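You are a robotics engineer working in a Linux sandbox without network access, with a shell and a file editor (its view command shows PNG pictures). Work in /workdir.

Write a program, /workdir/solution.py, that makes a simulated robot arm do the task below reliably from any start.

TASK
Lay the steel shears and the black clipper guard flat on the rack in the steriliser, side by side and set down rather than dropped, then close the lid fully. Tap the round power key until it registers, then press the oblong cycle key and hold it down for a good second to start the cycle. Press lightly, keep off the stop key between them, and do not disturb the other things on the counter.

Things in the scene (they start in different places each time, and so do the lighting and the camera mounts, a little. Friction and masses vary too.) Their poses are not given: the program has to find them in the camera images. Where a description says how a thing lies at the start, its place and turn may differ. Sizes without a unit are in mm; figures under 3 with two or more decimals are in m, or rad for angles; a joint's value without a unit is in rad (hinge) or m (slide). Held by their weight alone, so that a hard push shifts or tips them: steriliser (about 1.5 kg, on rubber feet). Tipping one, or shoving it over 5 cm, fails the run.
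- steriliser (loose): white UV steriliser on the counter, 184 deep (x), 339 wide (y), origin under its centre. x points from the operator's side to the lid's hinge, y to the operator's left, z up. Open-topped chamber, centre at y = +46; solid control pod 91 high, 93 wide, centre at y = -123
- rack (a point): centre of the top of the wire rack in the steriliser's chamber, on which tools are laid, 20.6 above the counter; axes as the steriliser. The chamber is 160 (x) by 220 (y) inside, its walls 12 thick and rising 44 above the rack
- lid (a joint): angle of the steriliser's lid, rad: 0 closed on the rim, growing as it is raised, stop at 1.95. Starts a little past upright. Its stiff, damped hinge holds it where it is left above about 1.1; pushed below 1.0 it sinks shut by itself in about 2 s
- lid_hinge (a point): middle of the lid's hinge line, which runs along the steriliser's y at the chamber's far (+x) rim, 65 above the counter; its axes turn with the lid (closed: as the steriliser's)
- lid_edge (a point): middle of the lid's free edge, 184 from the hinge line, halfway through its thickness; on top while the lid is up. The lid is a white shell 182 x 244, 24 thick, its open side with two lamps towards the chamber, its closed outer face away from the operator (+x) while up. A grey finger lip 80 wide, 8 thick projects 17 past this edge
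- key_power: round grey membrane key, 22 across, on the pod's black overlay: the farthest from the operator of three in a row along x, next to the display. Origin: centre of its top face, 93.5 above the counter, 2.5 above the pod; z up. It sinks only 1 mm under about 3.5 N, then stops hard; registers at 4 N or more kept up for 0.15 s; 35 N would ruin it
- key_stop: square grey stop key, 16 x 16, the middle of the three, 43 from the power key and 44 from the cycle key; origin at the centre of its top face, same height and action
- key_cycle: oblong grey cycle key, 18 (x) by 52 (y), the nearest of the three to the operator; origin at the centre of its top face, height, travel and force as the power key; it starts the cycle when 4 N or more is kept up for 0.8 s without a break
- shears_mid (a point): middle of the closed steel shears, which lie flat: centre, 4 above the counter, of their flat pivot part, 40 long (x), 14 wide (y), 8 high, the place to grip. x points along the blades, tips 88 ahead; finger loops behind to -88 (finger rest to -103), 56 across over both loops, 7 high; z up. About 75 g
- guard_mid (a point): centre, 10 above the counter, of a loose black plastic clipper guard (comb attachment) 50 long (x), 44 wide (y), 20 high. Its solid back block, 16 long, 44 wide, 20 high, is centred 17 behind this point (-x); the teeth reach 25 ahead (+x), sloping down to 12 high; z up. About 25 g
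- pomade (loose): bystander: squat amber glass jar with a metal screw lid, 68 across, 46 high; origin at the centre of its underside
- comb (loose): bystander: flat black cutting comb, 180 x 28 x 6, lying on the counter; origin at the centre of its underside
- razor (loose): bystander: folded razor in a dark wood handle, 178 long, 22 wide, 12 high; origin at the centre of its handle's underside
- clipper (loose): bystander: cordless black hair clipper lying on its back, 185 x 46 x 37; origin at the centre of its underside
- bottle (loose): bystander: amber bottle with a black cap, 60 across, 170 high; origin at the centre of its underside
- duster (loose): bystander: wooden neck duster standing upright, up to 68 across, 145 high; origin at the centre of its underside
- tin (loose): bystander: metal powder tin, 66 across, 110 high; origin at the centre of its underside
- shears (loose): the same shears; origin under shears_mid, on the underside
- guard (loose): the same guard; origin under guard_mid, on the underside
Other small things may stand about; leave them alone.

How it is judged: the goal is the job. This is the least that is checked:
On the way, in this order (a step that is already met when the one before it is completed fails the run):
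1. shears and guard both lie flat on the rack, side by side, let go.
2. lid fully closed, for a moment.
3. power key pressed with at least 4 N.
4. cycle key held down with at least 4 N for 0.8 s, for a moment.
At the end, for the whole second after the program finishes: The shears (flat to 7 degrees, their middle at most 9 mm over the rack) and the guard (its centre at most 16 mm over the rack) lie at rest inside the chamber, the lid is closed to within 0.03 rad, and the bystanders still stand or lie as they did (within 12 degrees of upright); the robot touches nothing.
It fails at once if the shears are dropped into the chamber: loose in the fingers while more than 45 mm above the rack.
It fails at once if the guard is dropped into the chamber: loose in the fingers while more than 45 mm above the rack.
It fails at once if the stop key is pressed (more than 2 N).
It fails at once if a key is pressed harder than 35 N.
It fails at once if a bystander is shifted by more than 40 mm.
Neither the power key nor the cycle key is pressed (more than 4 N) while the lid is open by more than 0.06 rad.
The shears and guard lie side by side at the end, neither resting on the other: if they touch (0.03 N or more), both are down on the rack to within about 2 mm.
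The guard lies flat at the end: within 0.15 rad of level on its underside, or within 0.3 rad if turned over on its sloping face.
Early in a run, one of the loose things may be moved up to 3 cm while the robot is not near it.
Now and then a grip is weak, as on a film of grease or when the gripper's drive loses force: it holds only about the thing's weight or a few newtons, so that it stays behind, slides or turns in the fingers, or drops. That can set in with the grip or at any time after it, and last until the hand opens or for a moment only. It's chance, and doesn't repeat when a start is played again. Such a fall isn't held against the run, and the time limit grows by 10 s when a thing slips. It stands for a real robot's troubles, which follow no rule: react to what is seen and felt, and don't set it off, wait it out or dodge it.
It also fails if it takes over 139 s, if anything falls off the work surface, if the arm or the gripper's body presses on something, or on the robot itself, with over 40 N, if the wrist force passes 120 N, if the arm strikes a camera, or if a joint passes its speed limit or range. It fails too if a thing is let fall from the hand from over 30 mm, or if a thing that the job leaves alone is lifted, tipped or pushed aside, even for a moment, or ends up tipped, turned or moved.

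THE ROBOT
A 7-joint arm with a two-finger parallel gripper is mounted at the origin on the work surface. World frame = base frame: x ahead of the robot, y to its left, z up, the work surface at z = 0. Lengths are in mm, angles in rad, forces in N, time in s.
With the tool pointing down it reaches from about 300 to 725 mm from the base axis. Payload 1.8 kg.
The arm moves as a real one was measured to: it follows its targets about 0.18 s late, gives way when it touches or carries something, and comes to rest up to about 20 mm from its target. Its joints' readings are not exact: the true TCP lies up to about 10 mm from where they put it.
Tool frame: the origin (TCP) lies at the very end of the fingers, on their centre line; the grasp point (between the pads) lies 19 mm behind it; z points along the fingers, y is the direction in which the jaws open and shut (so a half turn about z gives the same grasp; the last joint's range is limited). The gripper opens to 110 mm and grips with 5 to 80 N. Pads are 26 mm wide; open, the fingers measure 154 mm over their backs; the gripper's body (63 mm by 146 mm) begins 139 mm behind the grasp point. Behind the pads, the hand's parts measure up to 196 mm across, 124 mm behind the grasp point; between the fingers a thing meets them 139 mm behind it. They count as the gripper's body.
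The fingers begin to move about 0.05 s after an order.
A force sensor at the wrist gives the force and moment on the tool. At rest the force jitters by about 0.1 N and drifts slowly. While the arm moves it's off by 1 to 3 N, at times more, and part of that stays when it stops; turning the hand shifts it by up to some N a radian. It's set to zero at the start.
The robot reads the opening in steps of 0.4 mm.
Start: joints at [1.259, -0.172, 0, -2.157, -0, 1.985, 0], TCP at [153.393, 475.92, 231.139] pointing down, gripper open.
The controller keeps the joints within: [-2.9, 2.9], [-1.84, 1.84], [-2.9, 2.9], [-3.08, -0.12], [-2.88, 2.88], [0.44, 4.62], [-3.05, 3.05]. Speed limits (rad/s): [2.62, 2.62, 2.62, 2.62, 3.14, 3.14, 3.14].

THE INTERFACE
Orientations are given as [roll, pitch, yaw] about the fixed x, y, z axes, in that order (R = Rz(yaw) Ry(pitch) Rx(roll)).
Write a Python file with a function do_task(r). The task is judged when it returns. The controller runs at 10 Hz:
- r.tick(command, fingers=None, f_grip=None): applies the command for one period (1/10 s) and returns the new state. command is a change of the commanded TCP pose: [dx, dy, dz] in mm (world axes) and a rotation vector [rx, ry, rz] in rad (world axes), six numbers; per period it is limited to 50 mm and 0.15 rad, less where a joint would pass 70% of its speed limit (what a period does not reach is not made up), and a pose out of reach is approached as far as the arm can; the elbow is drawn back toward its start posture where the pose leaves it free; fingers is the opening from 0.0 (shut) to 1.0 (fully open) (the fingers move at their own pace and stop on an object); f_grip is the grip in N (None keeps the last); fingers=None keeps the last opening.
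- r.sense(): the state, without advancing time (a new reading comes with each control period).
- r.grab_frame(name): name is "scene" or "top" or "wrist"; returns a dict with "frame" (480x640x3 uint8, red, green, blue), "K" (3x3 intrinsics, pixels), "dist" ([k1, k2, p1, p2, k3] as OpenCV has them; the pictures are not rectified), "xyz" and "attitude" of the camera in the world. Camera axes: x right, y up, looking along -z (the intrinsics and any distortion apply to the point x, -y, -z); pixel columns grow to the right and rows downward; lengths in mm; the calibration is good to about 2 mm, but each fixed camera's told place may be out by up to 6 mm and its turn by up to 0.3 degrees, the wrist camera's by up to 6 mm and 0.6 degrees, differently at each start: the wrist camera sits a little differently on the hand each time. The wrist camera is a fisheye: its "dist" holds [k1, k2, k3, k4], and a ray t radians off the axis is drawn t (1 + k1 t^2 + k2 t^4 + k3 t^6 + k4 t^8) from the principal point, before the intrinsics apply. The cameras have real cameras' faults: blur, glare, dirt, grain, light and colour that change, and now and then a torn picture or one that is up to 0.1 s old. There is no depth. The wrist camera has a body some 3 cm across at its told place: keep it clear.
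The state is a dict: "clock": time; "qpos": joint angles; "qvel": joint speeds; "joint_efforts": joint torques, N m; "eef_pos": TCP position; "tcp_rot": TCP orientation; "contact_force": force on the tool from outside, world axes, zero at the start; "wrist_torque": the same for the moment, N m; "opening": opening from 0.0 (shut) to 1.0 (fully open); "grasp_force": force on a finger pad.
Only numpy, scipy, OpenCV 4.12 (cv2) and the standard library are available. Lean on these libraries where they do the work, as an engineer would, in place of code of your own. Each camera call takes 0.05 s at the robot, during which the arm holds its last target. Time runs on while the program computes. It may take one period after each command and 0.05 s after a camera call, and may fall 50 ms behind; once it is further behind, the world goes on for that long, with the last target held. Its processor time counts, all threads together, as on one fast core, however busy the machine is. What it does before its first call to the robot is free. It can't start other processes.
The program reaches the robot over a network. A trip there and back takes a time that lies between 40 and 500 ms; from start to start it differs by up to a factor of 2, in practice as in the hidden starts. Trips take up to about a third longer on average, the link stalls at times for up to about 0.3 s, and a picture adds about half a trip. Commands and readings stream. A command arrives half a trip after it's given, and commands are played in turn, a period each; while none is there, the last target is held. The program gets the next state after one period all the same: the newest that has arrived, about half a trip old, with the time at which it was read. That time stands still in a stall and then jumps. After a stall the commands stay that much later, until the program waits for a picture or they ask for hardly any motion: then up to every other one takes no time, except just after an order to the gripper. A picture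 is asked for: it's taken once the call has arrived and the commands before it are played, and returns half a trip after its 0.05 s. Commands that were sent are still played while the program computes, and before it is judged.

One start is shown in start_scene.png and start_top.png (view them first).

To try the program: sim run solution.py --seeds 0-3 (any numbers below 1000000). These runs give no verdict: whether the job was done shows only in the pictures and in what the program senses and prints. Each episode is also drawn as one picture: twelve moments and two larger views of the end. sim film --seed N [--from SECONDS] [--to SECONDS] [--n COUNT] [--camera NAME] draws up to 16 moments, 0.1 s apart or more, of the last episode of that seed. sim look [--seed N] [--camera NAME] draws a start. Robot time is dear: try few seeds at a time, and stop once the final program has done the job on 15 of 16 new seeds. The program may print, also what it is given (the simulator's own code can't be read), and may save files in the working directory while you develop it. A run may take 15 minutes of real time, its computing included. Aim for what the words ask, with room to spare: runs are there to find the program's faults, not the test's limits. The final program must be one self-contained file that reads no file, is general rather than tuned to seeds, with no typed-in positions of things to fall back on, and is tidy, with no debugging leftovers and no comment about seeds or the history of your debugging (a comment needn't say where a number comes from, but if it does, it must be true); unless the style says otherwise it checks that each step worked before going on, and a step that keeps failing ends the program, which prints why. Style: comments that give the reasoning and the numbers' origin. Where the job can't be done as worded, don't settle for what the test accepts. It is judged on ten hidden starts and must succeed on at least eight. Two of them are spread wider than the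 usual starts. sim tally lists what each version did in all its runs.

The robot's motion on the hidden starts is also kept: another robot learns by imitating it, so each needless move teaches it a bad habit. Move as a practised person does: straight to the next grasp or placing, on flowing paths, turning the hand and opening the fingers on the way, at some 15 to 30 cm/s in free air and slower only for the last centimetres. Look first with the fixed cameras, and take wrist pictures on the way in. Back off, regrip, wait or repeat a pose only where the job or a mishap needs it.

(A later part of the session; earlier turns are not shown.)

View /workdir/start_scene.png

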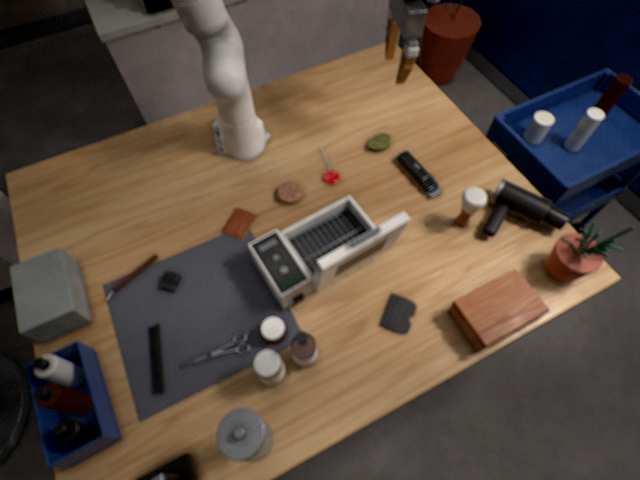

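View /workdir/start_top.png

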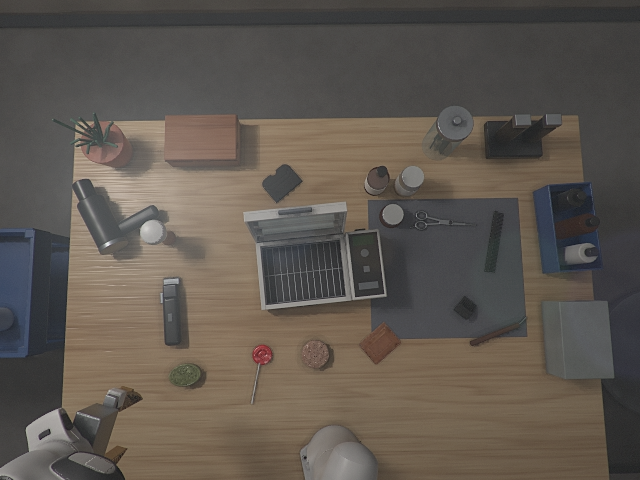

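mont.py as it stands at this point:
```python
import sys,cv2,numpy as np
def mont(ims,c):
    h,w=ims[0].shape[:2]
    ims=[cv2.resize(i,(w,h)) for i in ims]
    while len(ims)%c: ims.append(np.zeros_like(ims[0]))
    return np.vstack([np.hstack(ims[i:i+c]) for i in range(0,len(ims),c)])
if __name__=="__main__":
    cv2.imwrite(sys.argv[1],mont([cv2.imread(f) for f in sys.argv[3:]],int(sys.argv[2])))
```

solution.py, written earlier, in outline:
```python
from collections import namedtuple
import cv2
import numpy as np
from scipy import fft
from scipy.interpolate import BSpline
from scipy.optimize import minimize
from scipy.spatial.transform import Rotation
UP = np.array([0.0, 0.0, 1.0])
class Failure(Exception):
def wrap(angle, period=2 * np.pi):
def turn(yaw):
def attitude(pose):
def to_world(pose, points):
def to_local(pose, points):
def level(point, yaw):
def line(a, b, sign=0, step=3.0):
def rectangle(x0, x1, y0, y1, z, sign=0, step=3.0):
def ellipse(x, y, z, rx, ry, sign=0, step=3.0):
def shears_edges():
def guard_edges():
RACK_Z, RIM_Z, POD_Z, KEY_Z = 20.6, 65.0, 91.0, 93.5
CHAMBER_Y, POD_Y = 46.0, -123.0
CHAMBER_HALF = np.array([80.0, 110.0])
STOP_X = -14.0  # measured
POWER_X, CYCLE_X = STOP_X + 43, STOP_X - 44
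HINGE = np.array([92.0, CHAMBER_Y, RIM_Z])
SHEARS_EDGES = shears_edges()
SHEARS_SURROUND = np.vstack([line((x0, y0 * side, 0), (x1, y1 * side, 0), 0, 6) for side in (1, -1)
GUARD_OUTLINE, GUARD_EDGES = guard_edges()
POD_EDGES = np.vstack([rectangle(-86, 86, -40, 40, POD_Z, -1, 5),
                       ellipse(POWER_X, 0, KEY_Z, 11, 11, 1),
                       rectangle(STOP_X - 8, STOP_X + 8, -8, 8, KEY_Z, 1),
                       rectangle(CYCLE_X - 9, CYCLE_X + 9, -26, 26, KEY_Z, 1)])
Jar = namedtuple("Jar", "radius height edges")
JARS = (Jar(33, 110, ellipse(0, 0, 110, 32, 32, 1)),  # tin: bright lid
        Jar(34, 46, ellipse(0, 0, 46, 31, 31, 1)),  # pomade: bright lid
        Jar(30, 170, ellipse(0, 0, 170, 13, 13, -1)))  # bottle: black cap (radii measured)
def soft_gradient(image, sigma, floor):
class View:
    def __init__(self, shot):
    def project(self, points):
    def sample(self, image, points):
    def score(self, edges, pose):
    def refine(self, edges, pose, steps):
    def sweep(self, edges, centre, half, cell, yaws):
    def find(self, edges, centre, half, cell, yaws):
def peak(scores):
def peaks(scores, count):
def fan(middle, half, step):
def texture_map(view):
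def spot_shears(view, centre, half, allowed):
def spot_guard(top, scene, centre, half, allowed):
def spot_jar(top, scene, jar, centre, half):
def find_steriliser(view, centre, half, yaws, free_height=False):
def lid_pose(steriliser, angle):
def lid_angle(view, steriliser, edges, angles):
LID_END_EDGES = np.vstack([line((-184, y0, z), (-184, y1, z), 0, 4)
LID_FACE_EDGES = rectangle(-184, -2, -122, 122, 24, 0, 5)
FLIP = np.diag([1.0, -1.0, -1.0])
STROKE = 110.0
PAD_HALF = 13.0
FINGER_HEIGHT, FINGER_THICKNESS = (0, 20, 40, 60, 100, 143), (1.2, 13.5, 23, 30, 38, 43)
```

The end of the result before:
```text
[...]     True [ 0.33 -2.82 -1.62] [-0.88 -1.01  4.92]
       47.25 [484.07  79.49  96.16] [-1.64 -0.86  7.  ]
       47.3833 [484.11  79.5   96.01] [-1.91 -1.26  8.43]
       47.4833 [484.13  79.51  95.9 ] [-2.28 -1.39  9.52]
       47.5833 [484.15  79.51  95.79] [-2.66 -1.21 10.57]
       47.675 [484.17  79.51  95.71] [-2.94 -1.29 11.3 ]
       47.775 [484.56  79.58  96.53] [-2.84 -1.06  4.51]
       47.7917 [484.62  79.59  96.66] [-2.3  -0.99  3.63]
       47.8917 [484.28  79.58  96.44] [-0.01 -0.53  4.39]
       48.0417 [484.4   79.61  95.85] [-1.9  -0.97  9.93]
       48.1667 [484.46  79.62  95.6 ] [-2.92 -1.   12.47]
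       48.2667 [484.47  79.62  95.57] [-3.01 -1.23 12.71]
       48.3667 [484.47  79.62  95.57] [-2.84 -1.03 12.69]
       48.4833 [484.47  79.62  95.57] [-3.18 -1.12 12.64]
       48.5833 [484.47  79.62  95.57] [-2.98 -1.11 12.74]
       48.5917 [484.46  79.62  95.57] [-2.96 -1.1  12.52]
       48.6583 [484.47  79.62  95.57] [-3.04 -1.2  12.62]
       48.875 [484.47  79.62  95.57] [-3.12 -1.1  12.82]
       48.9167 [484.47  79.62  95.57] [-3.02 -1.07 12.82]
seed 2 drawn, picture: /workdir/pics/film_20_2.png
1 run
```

```bash
cd /workdir; cat > show.py <<'E'
import sys,pickle,cv2,numpy as np
from mont import mont
T,P=pickle.load(open(f"d/r{sys.argv[1]}.pkl","rb"))
cv2.imwrite("m.jpg",mont([cv2.putText(cv2.resize(f["frame"][90:360,160:520,::-1],None,fx=1.45,fy=1.45,interpolation=cv2.INTER_CUBIC),"%d %.1f"%(i,s["clock"]),(5,20),0,.6,(0,0,255),2) for i,(n,f,s) in enumerate(P) if i>1][:20],4))
t=np.array([x[3]["clock"] for x in T]);p=np.array([x[3]["eef_pos"] for x in T]);g=np.array([x[4] for x in T]);F=np.array([x[3]["contact_force"] for x in T])
im=np.full((900,2000,3),255,np.uint8);k=1990/t[-1]
for s in range(0,int(t[-1]),2):cv2.line(im,(int(s*k),0),(int(s*k),900),(225,)*3);cv2.putText(im,str(s),(int(s*k),12),0,.4,0)
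for y in range(0,900,50):cv2.line(im,(0,y),(2000,y),(225,)*3)
def pl(y,o,sc,c):cv2.polylines(im,[np.c_[t*k,o-y*sc].astype(np.int32)],False,c,1,16)
pl(p[:,2],350,1,(255,0,0));pl(g[:,2],350,1,(0,160,0));pl(np.array([x[3]["opening"]*110 for x in T]),350,1,(0,0,0))
pl(np.r_[0,np.linalg.norm(np.diff(p,axis=0),axis=1)/(np.diff(t)+1e-6)],600,.5,(200,0,200));pl(F[:,2],850,10,(0,0,255));pl(F[:,0],850,10,(0,160,0))
cv2.imwrite("m2.png",im)
E
python3 show.py 2
```

View /workdir/m.jpg

View /workdir/m2.png

View /workdir/pics/film_20_2.png

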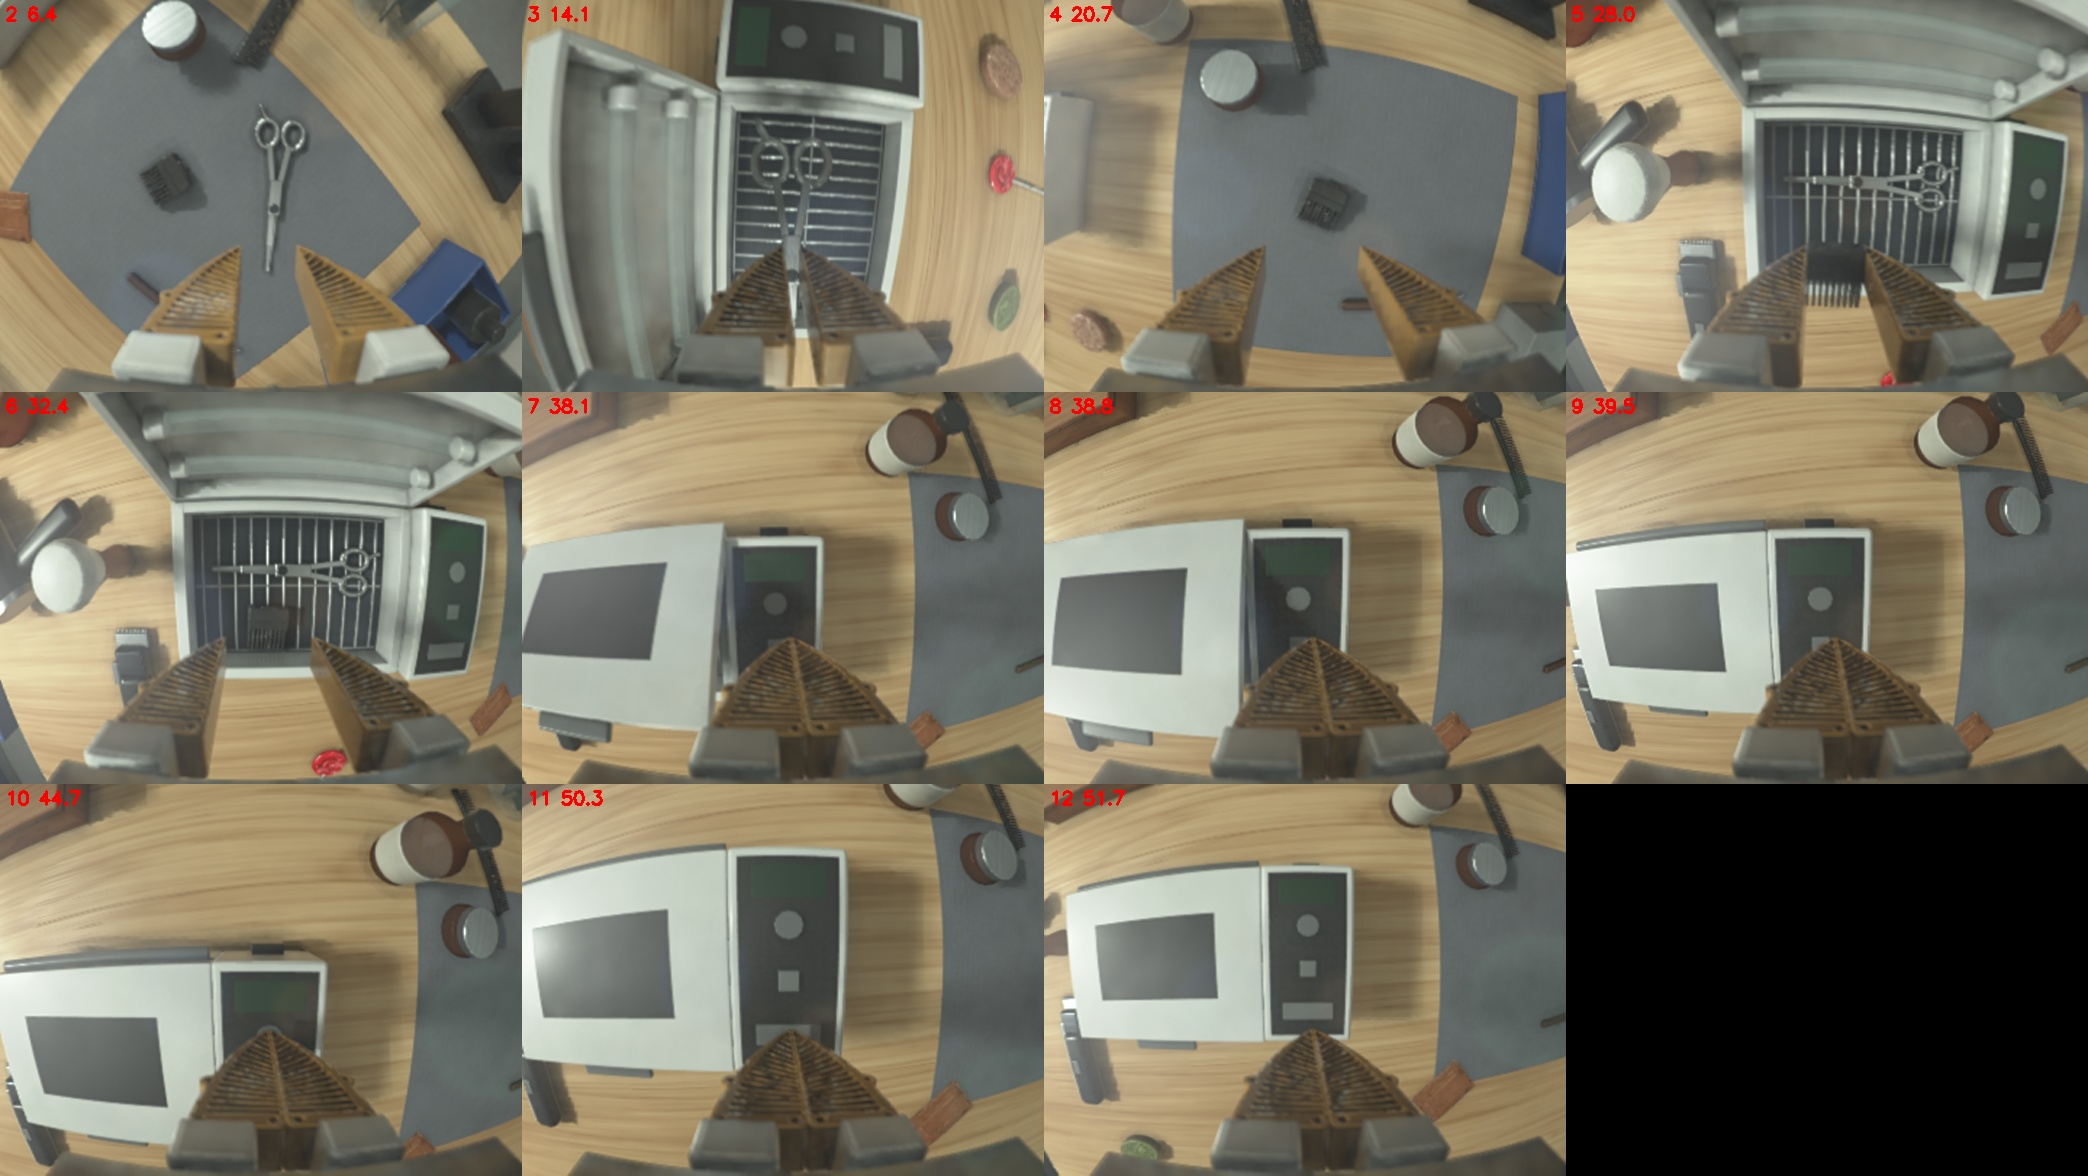

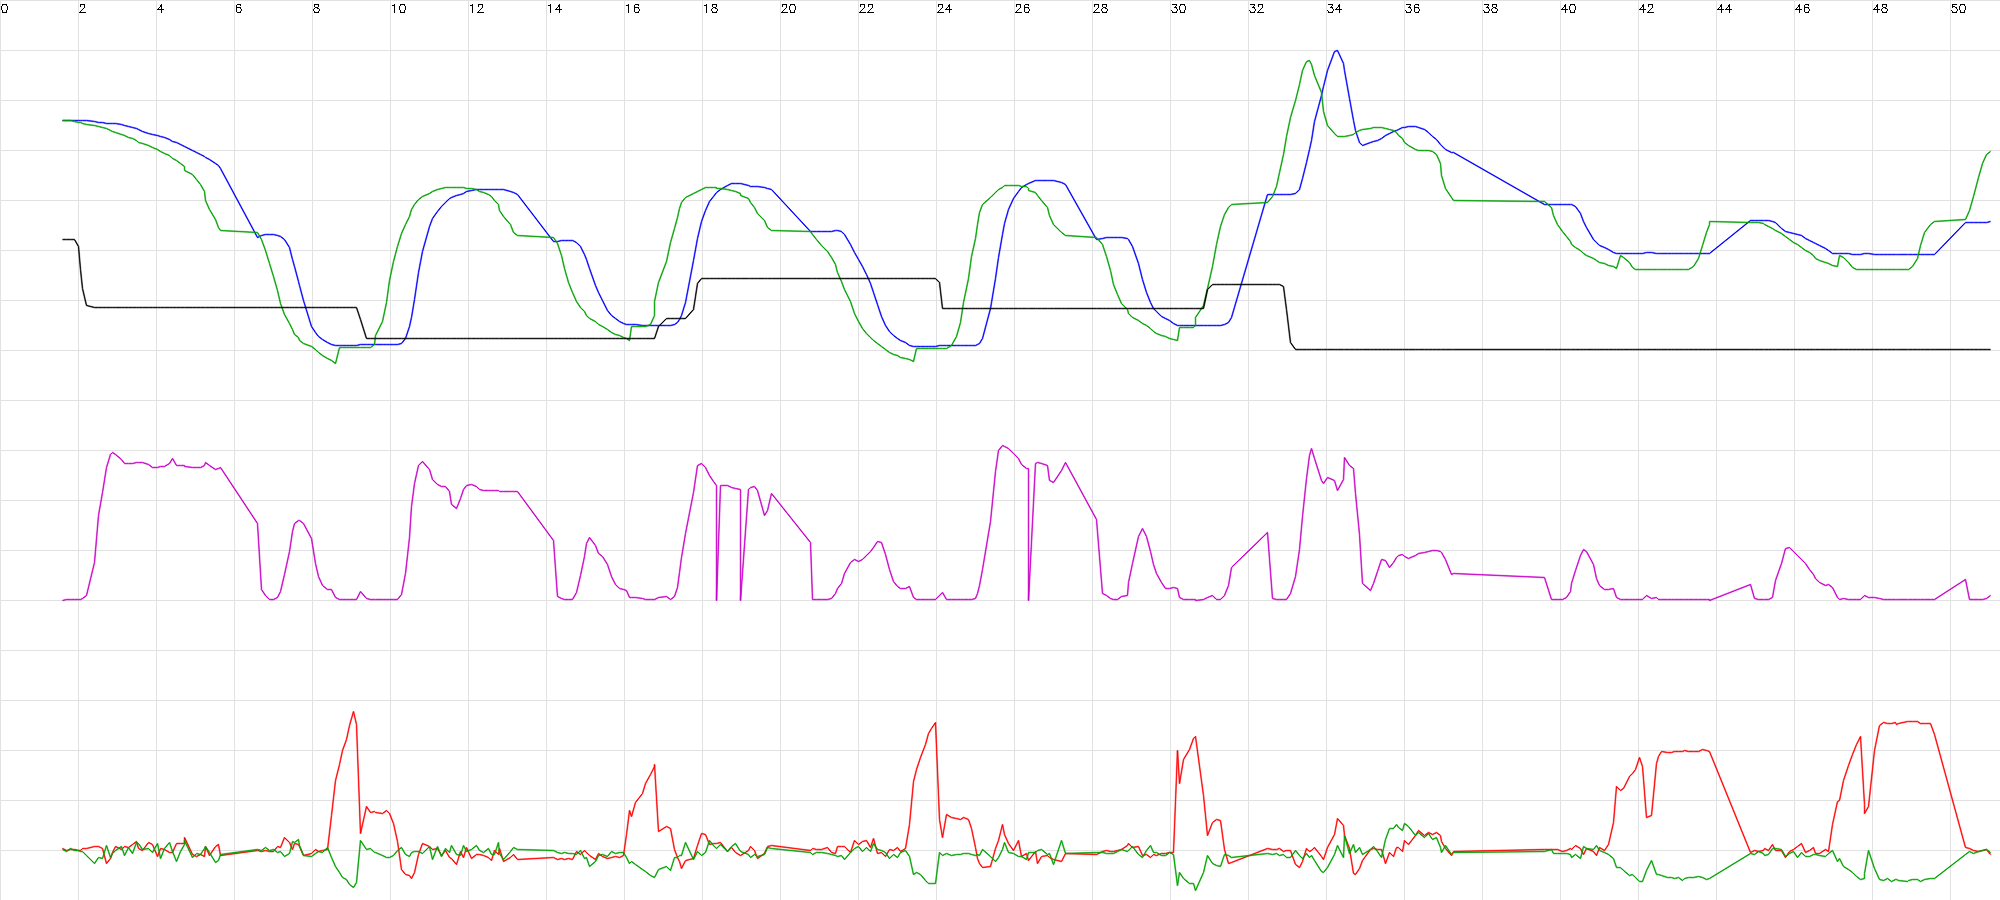

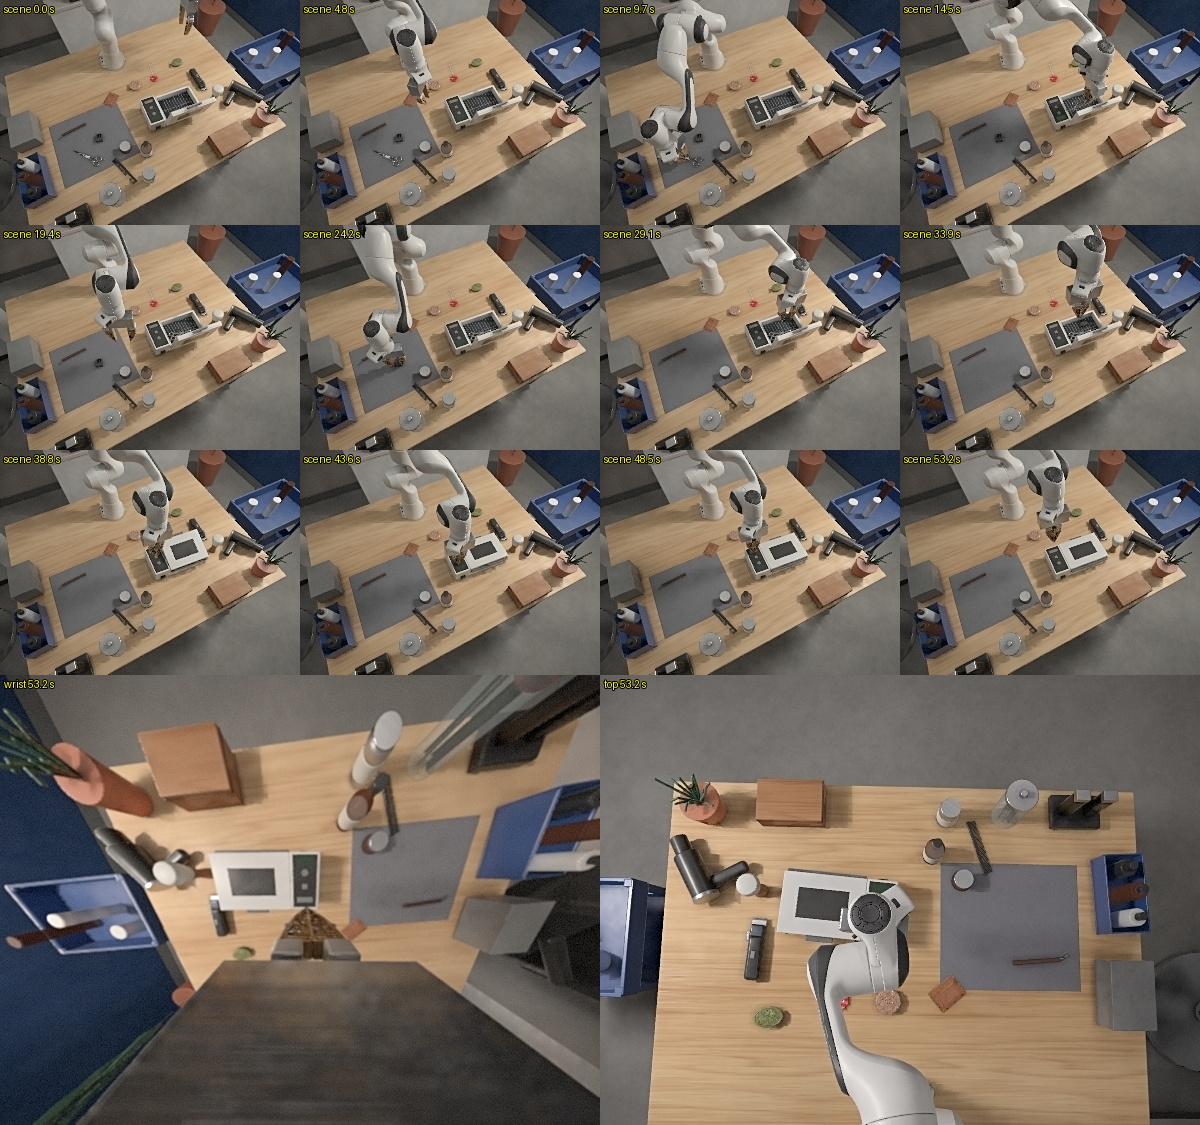

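```bash
cd /workdir; sim film --seed 2 --from 9.6 --to 17.4 --n 9 --camera wrist; cat > t4.py <<'E'
from solution import *
import pickle
from mont import mont
np.set_printoptions(suppress=True,linewidth=200,precision=3)
T,P=pickle.load(open("d/r2.pkl","rb"))
def W(i,P=P,m=None):return WristView(P[i][1],P[i][2]["opening"]*110,m)
def orth(v,p,z,hx,hy,res,st=20,gain=1):
    a,b=np.meshgrid(np.arange(-hx,hx,res),np.arange(hy,-hy,-res));im=cv2.remap(v.rgb,v.project(to_world(p,np.dstack([a,b,0*a+z]))).astype(np.float32),None,2)[...,::-1]
    im=np.clip(im*float(gain),0,255).astype(np.uint8).copy()
    for x in range(-200,200,st):
        for y in range(-200,200,st):cv2.circle(im,(int((x+hx)/res),int((hy-y)/res)),1 if x or y else 3,(0,0,255),-1)
    return im
if __name__=="__main__":
  for i in range(2,13):print(i,W(i).mount_error)
  m=W(2).mount_error;v=W(12,m=m);st,sc=find_steriliser(v,np.array([535,73,0]),40,fan(-.1,.1,.05),True);print(st,sc,lid_angle(v,st,LID_FACE_EDGES,np.arange(-.06,1,.01)))
  O=[orth(v,level(to_world(st,[0,46,0]),st[3]),89,140,140,.4)]
  v=W(6,m=m);st,sc=find_steriliser(v,np.array([535,73,0]),40,fan(-.1,.1,.05),True)
  O+=[orth(v,level(to_world(st,[0,46,0]),st[3]),z,140,140,.4) for z in (25,65)]
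  print(v.find_shears(level(to_world(st,[0,46,20.6]),0),60),v.find_guard(level(to_world(st,[0,46,20.6]),0),80),to_world(st,[-38,81,0]))
  for i in (2,4):
    v=W(i,m=m);g,s=v.find_guard(np.array([517,-305,0]),50);print(g,s);O+=[orth(v,g,18,52.5,52.5,.15,10,2)]
  v=W(3,m=m);O+=[orth(v,v.hand,6,140,140,.4)]
  cv2.imwrite("m.jpg",mont(O,3))
E
python3 t4.py; cp $(ls -t pics/*.png | head -1) m2.png
```

View /workdir/m.jpg

View /workdir/m2.png

```text
picture: /workdir/pics/part_0_2.png
2 [ 3.884 -0.051 -0.005]
3 [ 4.133  1.176 -0.008]
4 [ 4.05  -0.187 -0.017]
5 [ 3.51   0.11  -0.003]
6 [ 3.614 -0.07  -0.001]
7 [ 3.55  -0.075  0.002]
8 [ 3.584 -0.143  0.003]
9 [3.677 0.151 0.007]
10 [3.695 0.088 0.006]
11 [4.182 0.303 0.013]
12 [3.52  0.006 0.003]
[557.911 194.285  -1.989  -0.12    0.      0.   ] 0.9548588164154339 (np.float64(0.04000000000000002), 0.6203099628007175)
(array([574.819, 240.413,  20.373,   1.427,   0.   ,   0.   ]), np.float64(0.6583877044540373)) (array([609.614, 258.715,  20.373,   3.012,   0.   ,   0.   ]), np.float64(0.5640747495116993)) [525.124 280.305  -0.227]
[ 522.745 -305.717    0.       2.856    0.       0.   ] 0.3907623513731091
[ 517.212 -305.805    0.       2.811    0.       0.   ] 0.3820349711501749
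```

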